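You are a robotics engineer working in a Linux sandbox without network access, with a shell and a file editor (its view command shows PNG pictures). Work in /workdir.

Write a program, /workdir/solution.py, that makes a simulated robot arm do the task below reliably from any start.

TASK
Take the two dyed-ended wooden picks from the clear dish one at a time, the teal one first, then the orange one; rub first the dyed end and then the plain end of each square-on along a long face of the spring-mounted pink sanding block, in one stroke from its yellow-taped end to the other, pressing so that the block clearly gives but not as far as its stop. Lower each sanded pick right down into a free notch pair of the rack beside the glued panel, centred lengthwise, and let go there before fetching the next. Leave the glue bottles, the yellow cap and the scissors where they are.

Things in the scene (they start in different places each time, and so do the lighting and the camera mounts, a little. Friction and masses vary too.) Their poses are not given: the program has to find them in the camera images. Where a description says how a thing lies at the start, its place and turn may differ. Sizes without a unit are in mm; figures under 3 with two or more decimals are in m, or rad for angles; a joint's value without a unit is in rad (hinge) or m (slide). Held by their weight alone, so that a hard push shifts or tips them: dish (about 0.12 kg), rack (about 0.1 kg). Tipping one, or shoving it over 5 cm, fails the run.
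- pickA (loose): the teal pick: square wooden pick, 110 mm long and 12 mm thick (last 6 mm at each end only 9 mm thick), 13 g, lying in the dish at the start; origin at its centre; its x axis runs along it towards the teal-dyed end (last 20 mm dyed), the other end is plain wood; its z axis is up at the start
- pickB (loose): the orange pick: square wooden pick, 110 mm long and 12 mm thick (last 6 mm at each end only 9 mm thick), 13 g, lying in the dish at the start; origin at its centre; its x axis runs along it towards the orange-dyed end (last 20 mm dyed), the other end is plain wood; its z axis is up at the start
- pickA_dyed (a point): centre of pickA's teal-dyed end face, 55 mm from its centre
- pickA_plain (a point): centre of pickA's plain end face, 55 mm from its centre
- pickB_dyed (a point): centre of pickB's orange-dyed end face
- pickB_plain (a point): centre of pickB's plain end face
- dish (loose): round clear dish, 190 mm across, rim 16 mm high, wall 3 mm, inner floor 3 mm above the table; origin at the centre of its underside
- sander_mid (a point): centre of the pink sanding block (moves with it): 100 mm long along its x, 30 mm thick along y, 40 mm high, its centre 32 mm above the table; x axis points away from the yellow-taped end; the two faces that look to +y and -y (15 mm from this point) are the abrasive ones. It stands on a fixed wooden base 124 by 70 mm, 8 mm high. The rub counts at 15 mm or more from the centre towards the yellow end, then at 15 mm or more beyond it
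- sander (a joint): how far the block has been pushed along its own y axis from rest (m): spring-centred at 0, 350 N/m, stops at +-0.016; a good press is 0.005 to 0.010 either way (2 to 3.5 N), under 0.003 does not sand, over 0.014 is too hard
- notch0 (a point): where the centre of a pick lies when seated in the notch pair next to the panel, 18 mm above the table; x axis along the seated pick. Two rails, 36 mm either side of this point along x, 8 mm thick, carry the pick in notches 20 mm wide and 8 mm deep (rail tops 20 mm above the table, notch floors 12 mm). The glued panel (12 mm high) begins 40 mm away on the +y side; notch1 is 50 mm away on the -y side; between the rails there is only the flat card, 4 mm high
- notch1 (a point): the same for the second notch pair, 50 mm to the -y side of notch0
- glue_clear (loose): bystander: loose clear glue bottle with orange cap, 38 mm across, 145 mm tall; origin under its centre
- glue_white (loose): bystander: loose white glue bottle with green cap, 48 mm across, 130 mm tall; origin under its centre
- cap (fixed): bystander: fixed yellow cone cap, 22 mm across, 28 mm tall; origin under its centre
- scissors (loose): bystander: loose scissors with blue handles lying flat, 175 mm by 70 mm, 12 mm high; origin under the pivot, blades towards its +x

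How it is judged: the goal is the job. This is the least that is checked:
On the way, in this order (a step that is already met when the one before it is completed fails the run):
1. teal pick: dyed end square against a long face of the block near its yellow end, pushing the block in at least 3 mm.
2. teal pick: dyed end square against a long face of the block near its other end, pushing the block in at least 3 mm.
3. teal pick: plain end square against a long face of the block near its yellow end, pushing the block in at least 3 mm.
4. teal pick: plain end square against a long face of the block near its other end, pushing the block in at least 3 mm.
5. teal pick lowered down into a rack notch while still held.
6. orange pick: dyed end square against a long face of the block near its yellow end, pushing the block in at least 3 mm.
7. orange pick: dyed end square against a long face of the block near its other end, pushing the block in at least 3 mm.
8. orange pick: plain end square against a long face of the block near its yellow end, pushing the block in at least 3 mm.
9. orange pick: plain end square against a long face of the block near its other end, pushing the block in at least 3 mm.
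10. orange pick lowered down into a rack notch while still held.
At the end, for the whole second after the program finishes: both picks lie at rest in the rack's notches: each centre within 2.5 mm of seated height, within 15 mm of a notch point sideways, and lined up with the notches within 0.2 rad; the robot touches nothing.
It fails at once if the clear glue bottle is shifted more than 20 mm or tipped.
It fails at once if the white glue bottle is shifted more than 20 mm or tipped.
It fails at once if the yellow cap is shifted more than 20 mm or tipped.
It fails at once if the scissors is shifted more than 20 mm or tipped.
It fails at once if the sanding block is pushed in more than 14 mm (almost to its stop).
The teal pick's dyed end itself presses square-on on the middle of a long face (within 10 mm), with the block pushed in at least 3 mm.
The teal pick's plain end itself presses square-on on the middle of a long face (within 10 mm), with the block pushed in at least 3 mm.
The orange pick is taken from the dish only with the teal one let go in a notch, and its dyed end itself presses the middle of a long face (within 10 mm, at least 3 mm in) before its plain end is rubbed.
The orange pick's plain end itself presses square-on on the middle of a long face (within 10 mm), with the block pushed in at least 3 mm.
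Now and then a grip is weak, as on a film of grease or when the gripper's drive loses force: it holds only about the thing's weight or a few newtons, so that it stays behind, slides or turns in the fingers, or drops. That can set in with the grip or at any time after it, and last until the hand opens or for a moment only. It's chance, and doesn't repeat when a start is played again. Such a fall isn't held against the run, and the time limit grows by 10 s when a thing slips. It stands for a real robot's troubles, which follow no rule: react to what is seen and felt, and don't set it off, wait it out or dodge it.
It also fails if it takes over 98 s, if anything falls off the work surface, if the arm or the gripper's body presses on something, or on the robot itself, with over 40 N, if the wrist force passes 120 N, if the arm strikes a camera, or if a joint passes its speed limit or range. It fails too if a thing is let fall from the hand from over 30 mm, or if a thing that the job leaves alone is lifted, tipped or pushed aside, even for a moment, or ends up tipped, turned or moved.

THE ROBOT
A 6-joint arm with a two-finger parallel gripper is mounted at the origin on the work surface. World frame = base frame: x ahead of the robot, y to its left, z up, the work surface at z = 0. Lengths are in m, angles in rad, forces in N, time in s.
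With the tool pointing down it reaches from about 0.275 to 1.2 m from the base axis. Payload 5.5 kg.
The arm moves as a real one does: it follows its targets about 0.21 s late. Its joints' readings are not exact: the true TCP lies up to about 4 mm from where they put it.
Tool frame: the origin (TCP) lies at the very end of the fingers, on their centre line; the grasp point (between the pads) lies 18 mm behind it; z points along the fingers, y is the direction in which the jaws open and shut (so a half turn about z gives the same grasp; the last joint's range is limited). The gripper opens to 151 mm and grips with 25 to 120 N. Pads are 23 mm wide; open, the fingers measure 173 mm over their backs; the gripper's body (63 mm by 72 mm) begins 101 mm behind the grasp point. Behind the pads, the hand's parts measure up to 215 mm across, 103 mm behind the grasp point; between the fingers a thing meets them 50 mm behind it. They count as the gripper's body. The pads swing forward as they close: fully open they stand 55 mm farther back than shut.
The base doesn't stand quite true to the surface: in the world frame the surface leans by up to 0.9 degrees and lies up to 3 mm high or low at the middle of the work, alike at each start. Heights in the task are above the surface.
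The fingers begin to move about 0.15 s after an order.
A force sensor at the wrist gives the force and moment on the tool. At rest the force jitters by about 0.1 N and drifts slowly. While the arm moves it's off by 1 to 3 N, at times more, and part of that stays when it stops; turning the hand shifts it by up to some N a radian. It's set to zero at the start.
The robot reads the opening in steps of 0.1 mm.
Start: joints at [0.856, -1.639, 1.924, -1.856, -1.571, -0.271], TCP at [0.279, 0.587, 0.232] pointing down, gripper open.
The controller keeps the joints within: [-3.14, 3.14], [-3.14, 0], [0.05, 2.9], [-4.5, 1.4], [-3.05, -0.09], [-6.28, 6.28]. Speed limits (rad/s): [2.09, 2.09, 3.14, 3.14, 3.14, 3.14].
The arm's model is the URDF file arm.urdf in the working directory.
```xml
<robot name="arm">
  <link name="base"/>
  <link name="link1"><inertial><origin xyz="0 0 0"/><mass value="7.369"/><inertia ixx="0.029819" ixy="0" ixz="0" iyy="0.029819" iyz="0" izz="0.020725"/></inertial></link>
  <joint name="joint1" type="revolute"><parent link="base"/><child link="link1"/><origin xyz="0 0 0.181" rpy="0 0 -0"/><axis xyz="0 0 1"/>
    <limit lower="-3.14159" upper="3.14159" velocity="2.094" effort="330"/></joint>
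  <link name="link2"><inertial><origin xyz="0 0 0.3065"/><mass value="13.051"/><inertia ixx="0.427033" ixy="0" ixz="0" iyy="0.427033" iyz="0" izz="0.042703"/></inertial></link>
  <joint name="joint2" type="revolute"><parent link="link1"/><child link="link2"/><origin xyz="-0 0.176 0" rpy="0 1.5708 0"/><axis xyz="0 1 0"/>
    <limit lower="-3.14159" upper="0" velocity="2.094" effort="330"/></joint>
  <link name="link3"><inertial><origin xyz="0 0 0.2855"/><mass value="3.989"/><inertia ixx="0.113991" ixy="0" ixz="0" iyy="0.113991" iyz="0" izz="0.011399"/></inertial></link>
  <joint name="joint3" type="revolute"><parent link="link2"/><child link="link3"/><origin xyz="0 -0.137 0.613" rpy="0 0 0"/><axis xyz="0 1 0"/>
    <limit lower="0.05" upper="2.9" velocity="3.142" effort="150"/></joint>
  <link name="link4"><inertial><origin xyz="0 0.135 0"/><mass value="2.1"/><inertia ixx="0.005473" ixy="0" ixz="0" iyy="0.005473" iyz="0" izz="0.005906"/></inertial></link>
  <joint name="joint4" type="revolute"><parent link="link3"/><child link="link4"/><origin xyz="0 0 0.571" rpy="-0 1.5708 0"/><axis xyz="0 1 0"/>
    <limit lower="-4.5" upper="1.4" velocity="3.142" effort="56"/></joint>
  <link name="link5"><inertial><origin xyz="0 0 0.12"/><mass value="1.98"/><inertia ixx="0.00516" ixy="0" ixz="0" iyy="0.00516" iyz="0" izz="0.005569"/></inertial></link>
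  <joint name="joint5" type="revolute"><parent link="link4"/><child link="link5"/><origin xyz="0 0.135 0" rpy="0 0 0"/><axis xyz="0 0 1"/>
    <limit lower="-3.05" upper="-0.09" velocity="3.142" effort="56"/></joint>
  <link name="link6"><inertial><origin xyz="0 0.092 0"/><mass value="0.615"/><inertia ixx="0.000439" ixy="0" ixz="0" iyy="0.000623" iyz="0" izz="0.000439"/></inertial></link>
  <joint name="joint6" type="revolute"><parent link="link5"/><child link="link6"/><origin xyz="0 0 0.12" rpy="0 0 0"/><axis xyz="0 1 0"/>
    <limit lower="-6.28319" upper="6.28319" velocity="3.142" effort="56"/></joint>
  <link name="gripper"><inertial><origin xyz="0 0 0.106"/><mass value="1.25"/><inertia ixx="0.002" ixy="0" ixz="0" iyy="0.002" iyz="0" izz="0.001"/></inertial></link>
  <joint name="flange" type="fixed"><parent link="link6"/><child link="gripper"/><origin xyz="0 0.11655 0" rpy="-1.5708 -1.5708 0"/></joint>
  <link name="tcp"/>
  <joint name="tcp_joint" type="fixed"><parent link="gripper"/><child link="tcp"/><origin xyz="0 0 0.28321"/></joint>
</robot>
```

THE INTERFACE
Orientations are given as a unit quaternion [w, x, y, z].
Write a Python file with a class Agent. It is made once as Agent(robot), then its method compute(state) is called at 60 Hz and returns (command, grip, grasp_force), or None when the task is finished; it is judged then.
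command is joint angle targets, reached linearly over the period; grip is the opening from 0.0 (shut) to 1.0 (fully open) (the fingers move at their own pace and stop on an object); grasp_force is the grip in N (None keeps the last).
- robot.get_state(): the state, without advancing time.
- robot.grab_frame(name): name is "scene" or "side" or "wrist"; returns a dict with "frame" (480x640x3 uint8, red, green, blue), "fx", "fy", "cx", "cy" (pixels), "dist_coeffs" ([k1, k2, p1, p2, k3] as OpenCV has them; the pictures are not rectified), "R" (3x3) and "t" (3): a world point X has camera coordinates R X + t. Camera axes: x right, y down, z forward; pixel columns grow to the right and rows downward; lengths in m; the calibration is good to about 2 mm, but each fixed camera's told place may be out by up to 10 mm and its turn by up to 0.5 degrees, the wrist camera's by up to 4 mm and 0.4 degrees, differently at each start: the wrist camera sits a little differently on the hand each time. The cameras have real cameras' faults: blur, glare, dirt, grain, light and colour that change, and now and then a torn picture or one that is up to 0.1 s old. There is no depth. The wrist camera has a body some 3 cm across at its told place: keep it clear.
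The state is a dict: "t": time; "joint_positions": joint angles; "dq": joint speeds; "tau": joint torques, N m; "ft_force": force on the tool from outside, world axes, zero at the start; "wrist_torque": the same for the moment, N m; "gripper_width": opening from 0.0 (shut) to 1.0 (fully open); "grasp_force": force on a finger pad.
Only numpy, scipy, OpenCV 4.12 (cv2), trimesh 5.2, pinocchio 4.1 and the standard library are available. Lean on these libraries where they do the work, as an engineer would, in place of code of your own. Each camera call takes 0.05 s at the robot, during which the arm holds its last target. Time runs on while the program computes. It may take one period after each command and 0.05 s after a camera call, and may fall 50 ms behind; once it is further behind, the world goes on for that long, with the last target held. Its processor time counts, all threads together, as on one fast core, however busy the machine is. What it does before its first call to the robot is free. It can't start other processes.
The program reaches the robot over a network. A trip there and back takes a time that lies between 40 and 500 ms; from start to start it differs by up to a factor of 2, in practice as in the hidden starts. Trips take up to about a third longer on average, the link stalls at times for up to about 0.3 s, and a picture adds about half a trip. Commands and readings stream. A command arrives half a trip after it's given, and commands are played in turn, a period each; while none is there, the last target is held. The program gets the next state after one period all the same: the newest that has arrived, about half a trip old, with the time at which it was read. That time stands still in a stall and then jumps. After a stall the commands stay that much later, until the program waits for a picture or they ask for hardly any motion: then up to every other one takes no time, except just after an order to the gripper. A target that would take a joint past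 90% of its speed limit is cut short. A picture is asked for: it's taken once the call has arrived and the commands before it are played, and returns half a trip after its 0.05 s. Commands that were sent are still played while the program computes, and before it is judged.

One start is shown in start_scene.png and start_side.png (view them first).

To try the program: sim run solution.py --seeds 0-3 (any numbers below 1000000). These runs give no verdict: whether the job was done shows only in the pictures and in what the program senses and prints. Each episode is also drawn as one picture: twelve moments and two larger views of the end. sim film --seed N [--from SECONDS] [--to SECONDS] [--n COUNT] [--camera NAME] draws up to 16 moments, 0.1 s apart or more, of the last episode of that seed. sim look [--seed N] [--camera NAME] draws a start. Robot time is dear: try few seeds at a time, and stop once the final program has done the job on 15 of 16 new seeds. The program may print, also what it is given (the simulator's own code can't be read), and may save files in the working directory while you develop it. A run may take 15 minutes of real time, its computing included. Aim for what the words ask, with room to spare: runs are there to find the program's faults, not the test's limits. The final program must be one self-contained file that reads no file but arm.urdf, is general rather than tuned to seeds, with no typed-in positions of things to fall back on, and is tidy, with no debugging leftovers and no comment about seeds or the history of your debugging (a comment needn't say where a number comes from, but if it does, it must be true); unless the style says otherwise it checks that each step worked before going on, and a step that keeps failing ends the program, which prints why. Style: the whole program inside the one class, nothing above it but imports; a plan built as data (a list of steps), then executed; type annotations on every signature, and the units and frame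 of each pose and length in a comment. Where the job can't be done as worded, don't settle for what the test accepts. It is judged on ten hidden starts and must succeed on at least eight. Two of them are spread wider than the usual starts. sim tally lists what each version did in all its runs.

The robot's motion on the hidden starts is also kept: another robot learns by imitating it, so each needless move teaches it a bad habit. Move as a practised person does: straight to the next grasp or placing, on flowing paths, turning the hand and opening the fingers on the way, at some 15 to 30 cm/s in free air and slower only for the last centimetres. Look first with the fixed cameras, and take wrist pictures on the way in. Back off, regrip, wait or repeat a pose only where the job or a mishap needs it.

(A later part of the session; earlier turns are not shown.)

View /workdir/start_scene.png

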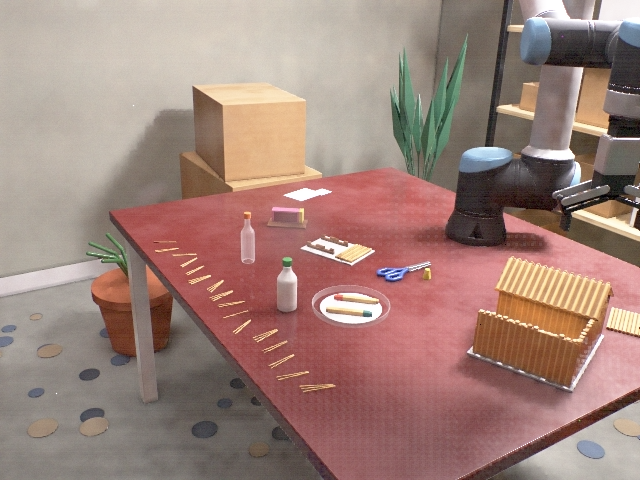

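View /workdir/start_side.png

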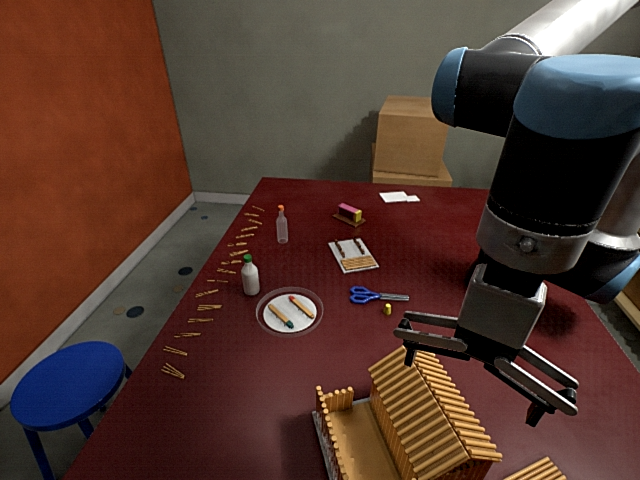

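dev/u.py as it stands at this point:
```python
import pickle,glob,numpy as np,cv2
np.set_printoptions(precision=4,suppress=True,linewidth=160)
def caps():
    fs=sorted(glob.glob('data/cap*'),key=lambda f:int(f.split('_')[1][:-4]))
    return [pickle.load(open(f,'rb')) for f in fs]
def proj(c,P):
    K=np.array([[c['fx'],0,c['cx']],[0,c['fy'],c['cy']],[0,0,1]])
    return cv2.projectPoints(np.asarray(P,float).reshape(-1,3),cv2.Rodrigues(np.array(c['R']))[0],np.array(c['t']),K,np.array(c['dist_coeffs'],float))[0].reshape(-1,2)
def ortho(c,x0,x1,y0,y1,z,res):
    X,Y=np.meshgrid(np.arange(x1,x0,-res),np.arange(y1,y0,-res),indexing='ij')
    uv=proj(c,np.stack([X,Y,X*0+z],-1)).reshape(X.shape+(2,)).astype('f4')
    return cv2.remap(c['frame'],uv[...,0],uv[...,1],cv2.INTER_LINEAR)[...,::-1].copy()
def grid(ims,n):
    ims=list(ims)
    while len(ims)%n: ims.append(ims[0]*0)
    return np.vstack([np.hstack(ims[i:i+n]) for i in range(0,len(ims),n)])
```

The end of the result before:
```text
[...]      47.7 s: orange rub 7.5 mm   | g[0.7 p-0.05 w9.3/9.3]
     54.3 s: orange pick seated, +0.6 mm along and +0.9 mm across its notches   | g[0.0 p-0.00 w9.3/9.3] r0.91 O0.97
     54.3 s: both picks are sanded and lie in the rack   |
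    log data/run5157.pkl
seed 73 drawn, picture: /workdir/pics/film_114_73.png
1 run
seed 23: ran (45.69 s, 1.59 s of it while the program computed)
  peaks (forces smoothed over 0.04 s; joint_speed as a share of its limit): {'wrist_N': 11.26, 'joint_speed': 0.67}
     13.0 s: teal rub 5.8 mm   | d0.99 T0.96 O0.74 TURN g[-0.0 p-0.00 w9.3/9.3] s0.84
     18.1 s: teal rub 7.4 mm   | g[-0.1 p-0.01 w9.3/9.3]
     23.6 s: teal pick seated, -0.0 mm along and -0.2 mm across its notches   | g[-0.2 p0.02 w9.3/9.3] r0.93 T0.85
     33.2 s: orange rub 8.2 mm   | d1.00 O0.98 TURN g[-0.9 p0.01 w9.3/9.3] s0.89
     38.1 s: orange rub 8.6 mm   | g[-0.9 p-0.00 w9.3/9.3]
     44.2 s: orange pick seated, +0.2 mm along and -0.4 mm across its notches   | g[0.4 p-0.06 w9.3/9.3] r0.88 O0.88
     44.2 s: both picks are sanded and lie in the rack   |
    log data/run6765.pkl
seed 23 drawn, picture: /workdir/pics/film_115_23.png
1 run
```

```bash
cd /workdir && cat dev/plot.py; python dev/plot.py 3437 25 42; cp m.png m1.png; python dev/plot.py 5157 4 22; sim tally | tail -2
```

View /workdir/m1.png

View /workdir/m.png

```text
from u import *
import sys
def plot(L,t0,t1,W=1900):
    L=L[(L[:,0]>t0)&(L[:,0]<t1)]
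    x=((L[:,0]-t0)/(t1-t0)*W); out=[]
    sp=np.r_[0,np.linalg.norm(np.diff(L[:,6:9],axis=0),axis=1)/np.maximum(np.diff(L[:,0]),1/60)]
    c,s=np.cos(L[:,4]),np.sin(L[:,4])
    for ys,lo,hi,g in [([L[:,3]*1000,L[:,8]*1000,sp*300],0,100,10),([L[:,9]*c+L[:,10]*s,-L[:,9]*s+L[:,10]*c,L[:,11]],-6,6,1),([L[:,15],L[:,16],L[:,11]],0,100,10)]:
        im=np.full((300,W,3),255,'u1')
        for v in np.arange(lo,hi,g): y=int((hi-v)/(hi-lo)*300); cv2.line(im,(0,y),(W,y),(220,220,220)); cv2.putText(im,str(v),(0,y),0,.4,0)
        for t in range(int(t0)+1,int(t1)+1): u=int((t-t0)/(t1-t0)*W); cv2.line(im,(u,0),(u,300),(220,220,220)); cv2.putText(im,str(t),(u,10),0,.4,0)
        for y,col in zip(ys,[(0,0,255),(0,160,0),(255,0,0)]): cv2.polylines(im,[np.int32(np.c_[x,(hi-y)/(hi-lo)*300])],False,col)
        out.append(im)
    return np.vstack(out)
if __name__=='__main__':
    a=sys.argv[1:]
    cv2.imwrite('m.png',np.vstack([plot(pickle.load(open(f'data/run{a[i]}.pkl','rb'))['log'],float(a[i+1]),float(a[i+2])) for i in range(0,len(a),3)]))
version 12, dev/logged.py: 5 runs, on seeds 23,68,73,101-102; peak wrist force 13 N, highest fall 1 mm, largest shift of a thing to be left alone 0 mm
The program as it stands hasn't run.
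```

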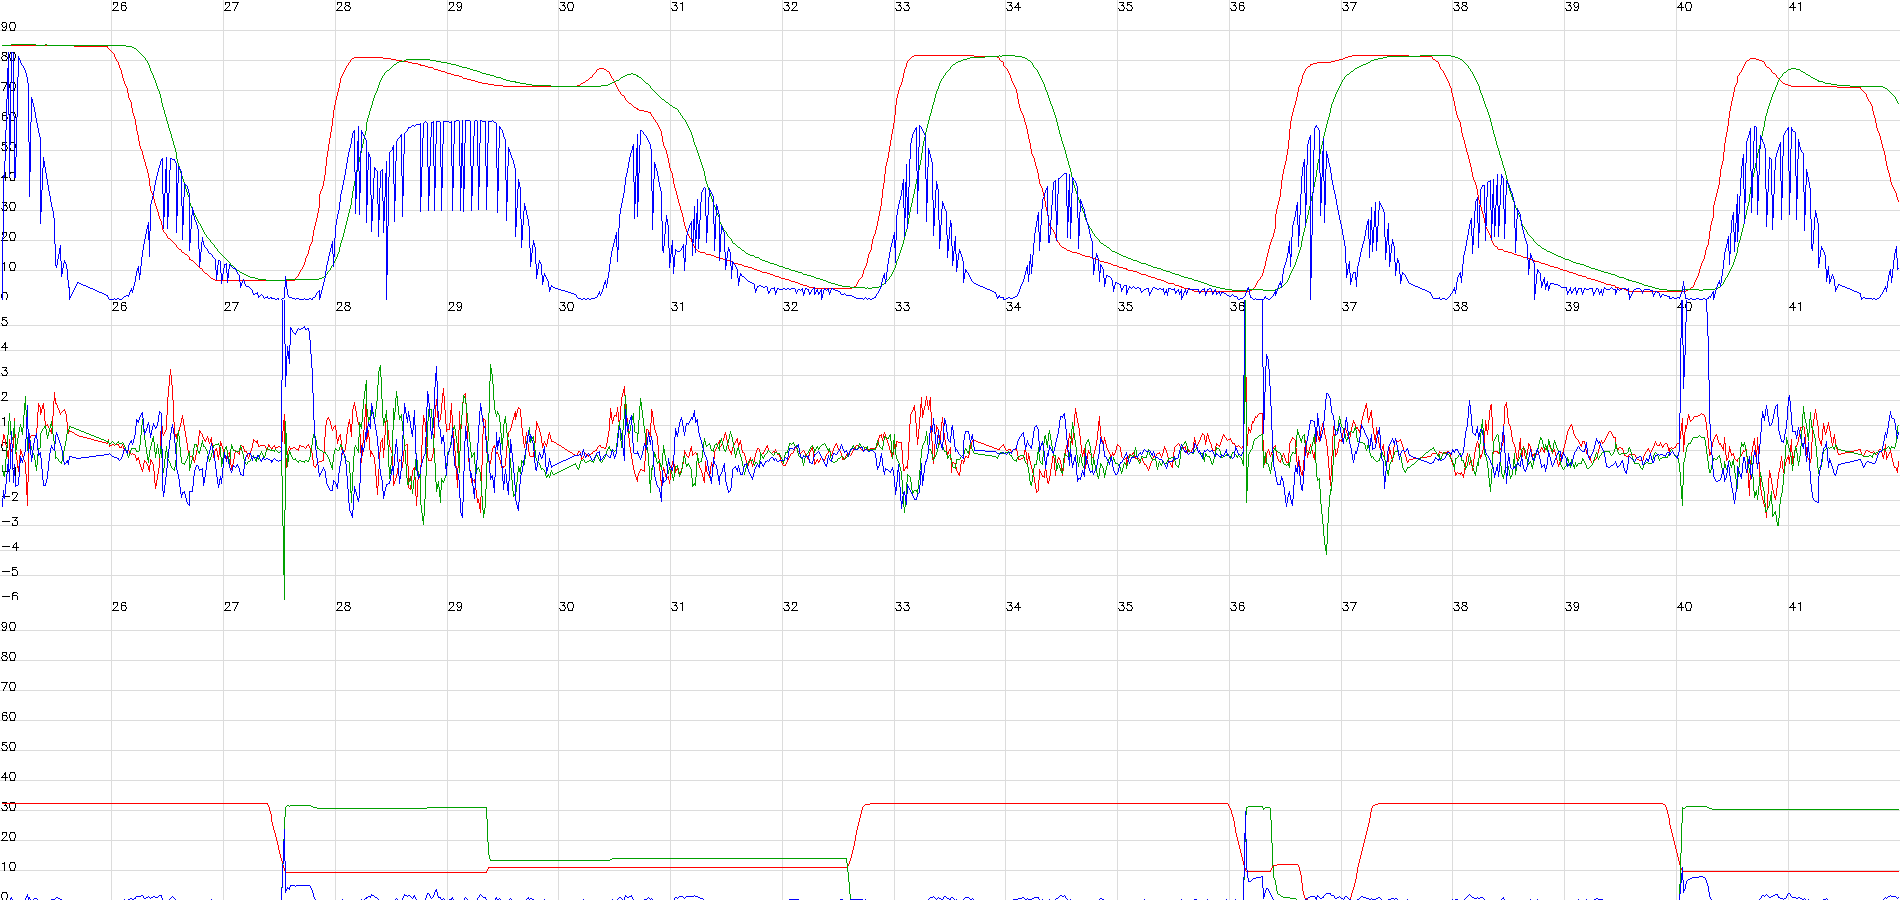

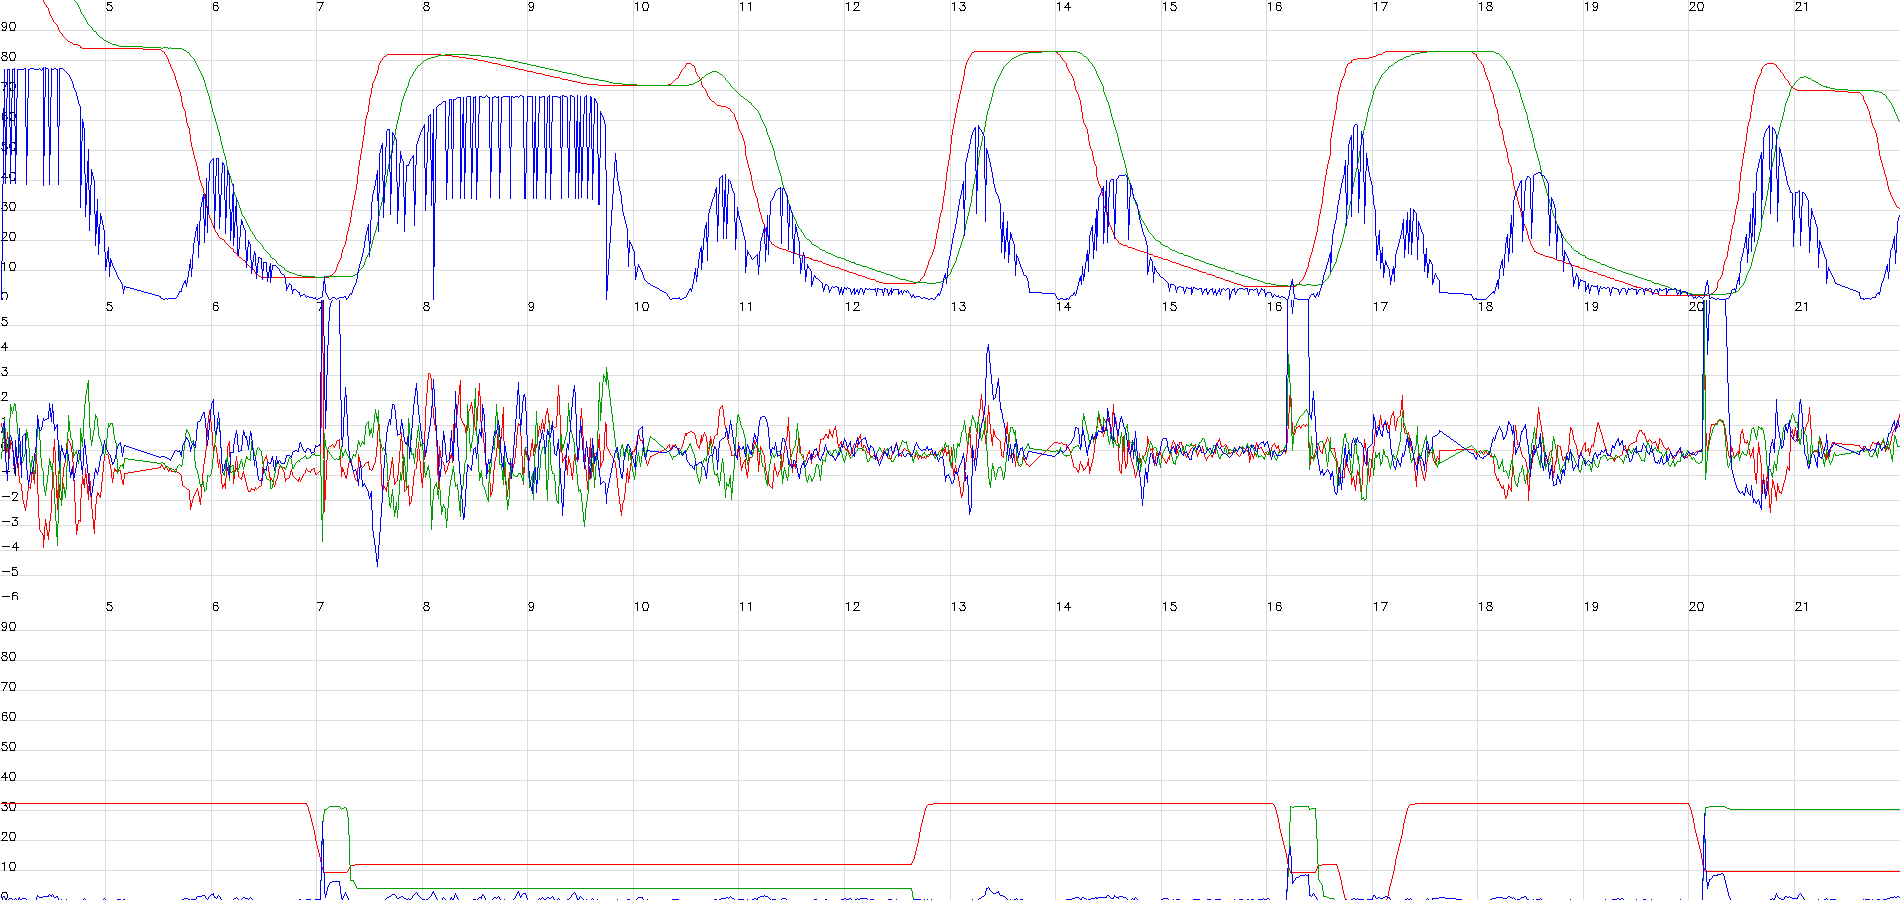

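View /workdir/pics/film_114_73.png

```bash
cd /workdir && cat dev/inj.py; cat > dev/paths.py <<'E'
from u import *
import sys
ims=[]
for pid in sys.argv[1:]:
    D=pickle.load(open(f'data/run{pid}.pkl','rb')); L=D['log']
    im=np.full((600,950,3),255,'u1')
    px=lambda p:np.int32(np.c_[(0.68-np.atleast_2d(p)[:,1])*800,(0.95-np.atleast_2d(p)[:,0])*800])
    for n,p in D['poses'].items():
        c=tuple(px(p)[0].tolist()); cv2.circle(im,c,int({'dish':95,'glue_white':24,'glue_clear':19}.get(n,6)*.8),(0,0,0)); cv2.putText(im,n,c,0,.4,0)
    P=px(L[:,6:8])
    for i in range(len(P)-1):
        z=L[i,8]; cv2.line(im,tuple(P[i].tolist()),tuple(P[i+1].tolist()),(255,0,0) if z<.06 else (0,160,0) if z<.1 else (0,0,255),1)
    cv2.putText(im,pid,(5,20),0,.6,0); ims.append(im)
while len(ims)%2: ims.append(ims[0]*0)
cv2.imwrite('m.png',np.vstack([np.hstack(ims[i:i+2]) for i in range(0,len(ims),2)]))
E
python dev/paths.py 703 704 3437 6765
```

View /workdir/m.png

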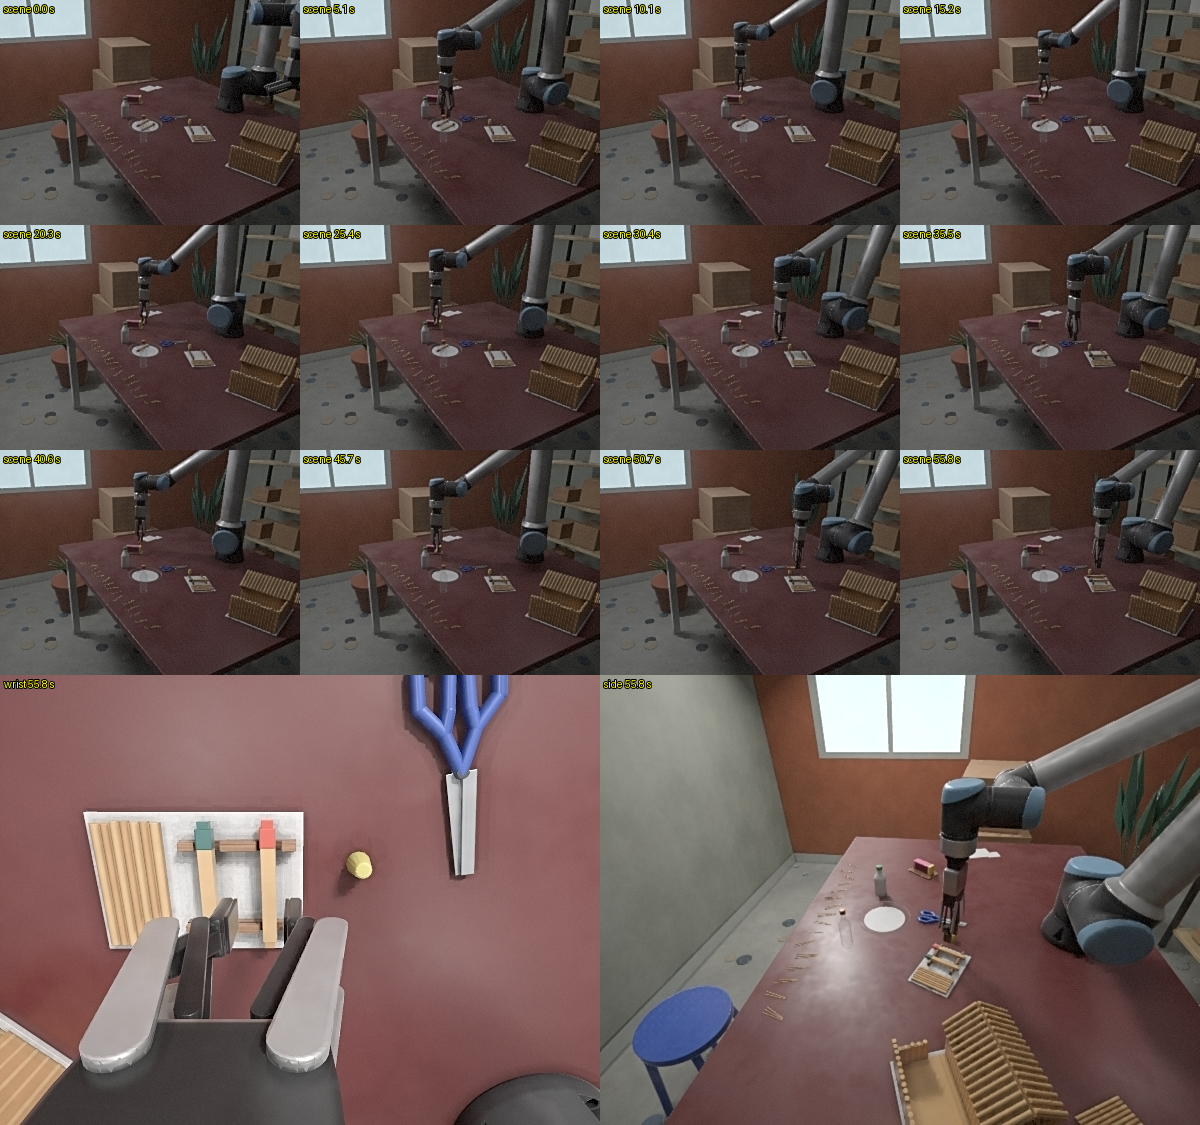

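```text
_B=Agent
class Agent(_B):
    """Fault injection: loosen the fingers behind the program's back."""
    PLAN={}
    def compute(s,st):
        r=super().compute(st)
        if r is None: return r
        if not hasattr(s,'todo'): s.todo=list(FAULTS); s.on=None; s.t0={}
        key=getattr(s,'key',None)
        if s.on is None and s.todo and s.held and key==s.todo[0][0] and st['t']-s.kt>s.todo[0][1]:
            s.on=s.todo.pop(0); s.ont=st['t']; print('INJECT',s.on,round(st['t'],1))
        if s.on:
            if s.opening>0 or st['t']-s.ont>s.on[3]: s.on=None
            else: r=(r[0],s.on[2]/151,r[2])
        return r
    def look(s):
        v=yield from super().look(); s.key=s.step+' looked'; s.kt=s.state['t']; return v
    def sand(s,p,e):
        yield from s.fetch(p); s.step=s.key=f'{p} {e}'; s.kt=s.state['t']; yield from super().sand(p,e)
    def shelve(s,p):
        yield from s.fetch(p); s.step=s.key=f'{p} shelve'; s.kt=s.state['t']; yield from super().shelve(p)
    def pick_up(s,p):
        s.step=s.key='pick'; yield from super().pick_up(p)
```

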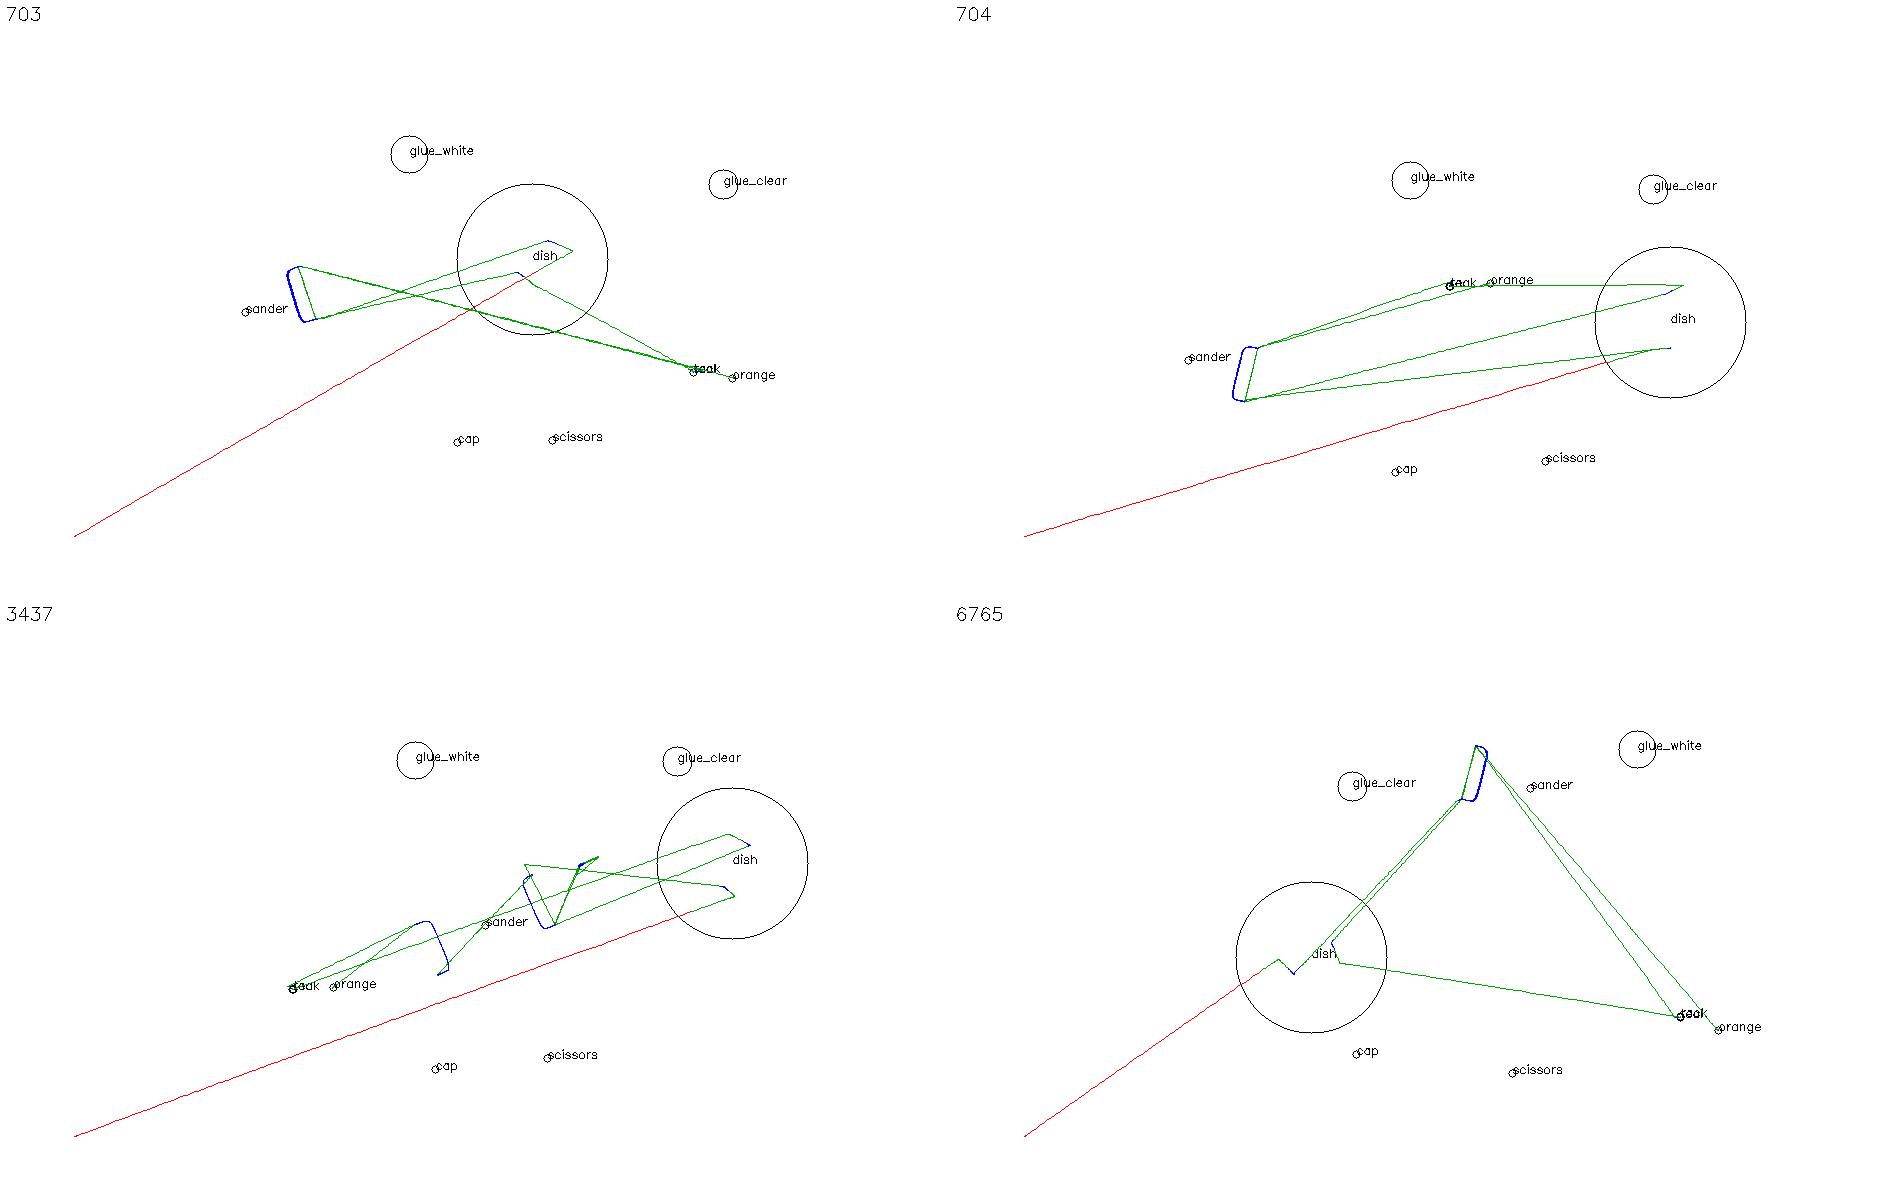

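```bash
cd /workdir && cat > dev/t_lost.py <<'E'

_C=Agent
class Agent(_C):
    spoil=True
    def check_hold(s):
        try: super().check_hold()
        except s.Mishap:
            if s.spoil and 'orange' not in s.measured and s.key.startswith('orange'):
                s.spoil=False; print('true',s.poses['orange']); s.poses['orange'][:2]+=(-0.05,0.22 if s.poses['orange'][1]<0 else -0.22)
            raise
FAULTS=[('teal plain looked',1.7,11.96,1.0),('orange dyed',1.1,14,.3)]
E
cat solution.py dev/logtail.py dev/inj.py dev/t_lost.py > dev/inj_x.py; sim run dev/inj_x.py --seeds 53 | grep -v printed | cut -c1-200
```

```text
seed 53: ran (48.32 s, 4.28 s of it while the program computed)
  peaks (forces smoothed over 0.04 s; joint_speed as a share of its limit): {'wrist_N': 10.81, 'joint_speed': 0.56}
     12.0 s: teal pick rubbed, the block felt to give 4.5 mm   | d1.00 T0.90 O1.00 hop g[-0.9 p0.01 w9.3/9.3] s0.85
    INJECT ('teal plain looked', 1.7, 11.96, 1.0) 15.3
     16.2 s: teal pick rubbed, the block felt to give 3.5 mm   | g[-2.8 p-0.09 w9.3/9.3]
     19.3 s: shelve teal: the notch floors were not felt where they should be   | g[-3.5 p-0.04 w9.3/9.3 F] r0.95
     26.4 s: teal pick seated, -0.2 mm along and +1.0 mm across its notches   | T0.85 g[-0.2 p-0.04 w9.4/9.4] r0.93 T0.99
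    INJECT ('orange dyed', 1.1, 14, 0.3) 31.5
    true [ 0.51054345  0.0274362   0.01558962 -1.33694343 -0.          0.        ]
     32.4 s: sand orange dyed: the pick is not in the fingers   | d0.99 O0.91 hop
     33.6 s: sand orange dyed: the wrist camera does not show the orange pick   | O0.34!
     35.0 s: sand orange dyed: the wrist camera does not show the orange pick   | O0.54!
     36.3 s: sand orange dyed: the wrist camera does not show the orange pick   | O0.48!
     39.7 s: sand orange dyed: the wrist camera does not show the orange pick   | O0.33!
     42.3 s: sand orange dyed: the wrist camera does not show the orange pick   | O0.59!
     44.6 s: sand orange dyed: the wrist camera does not show the orange pick   | O0.31!
     46.6 s: sand orange dyed: the wrist camera does not show the orange pick   | O0.37!
     46.6 s: giving up, since 'sand orange dyed' has failed 8 times   |
    log data/run8484.pkl
seed 53 drawn, picture: /workdir/pics/film_116_53.png
1 run
```

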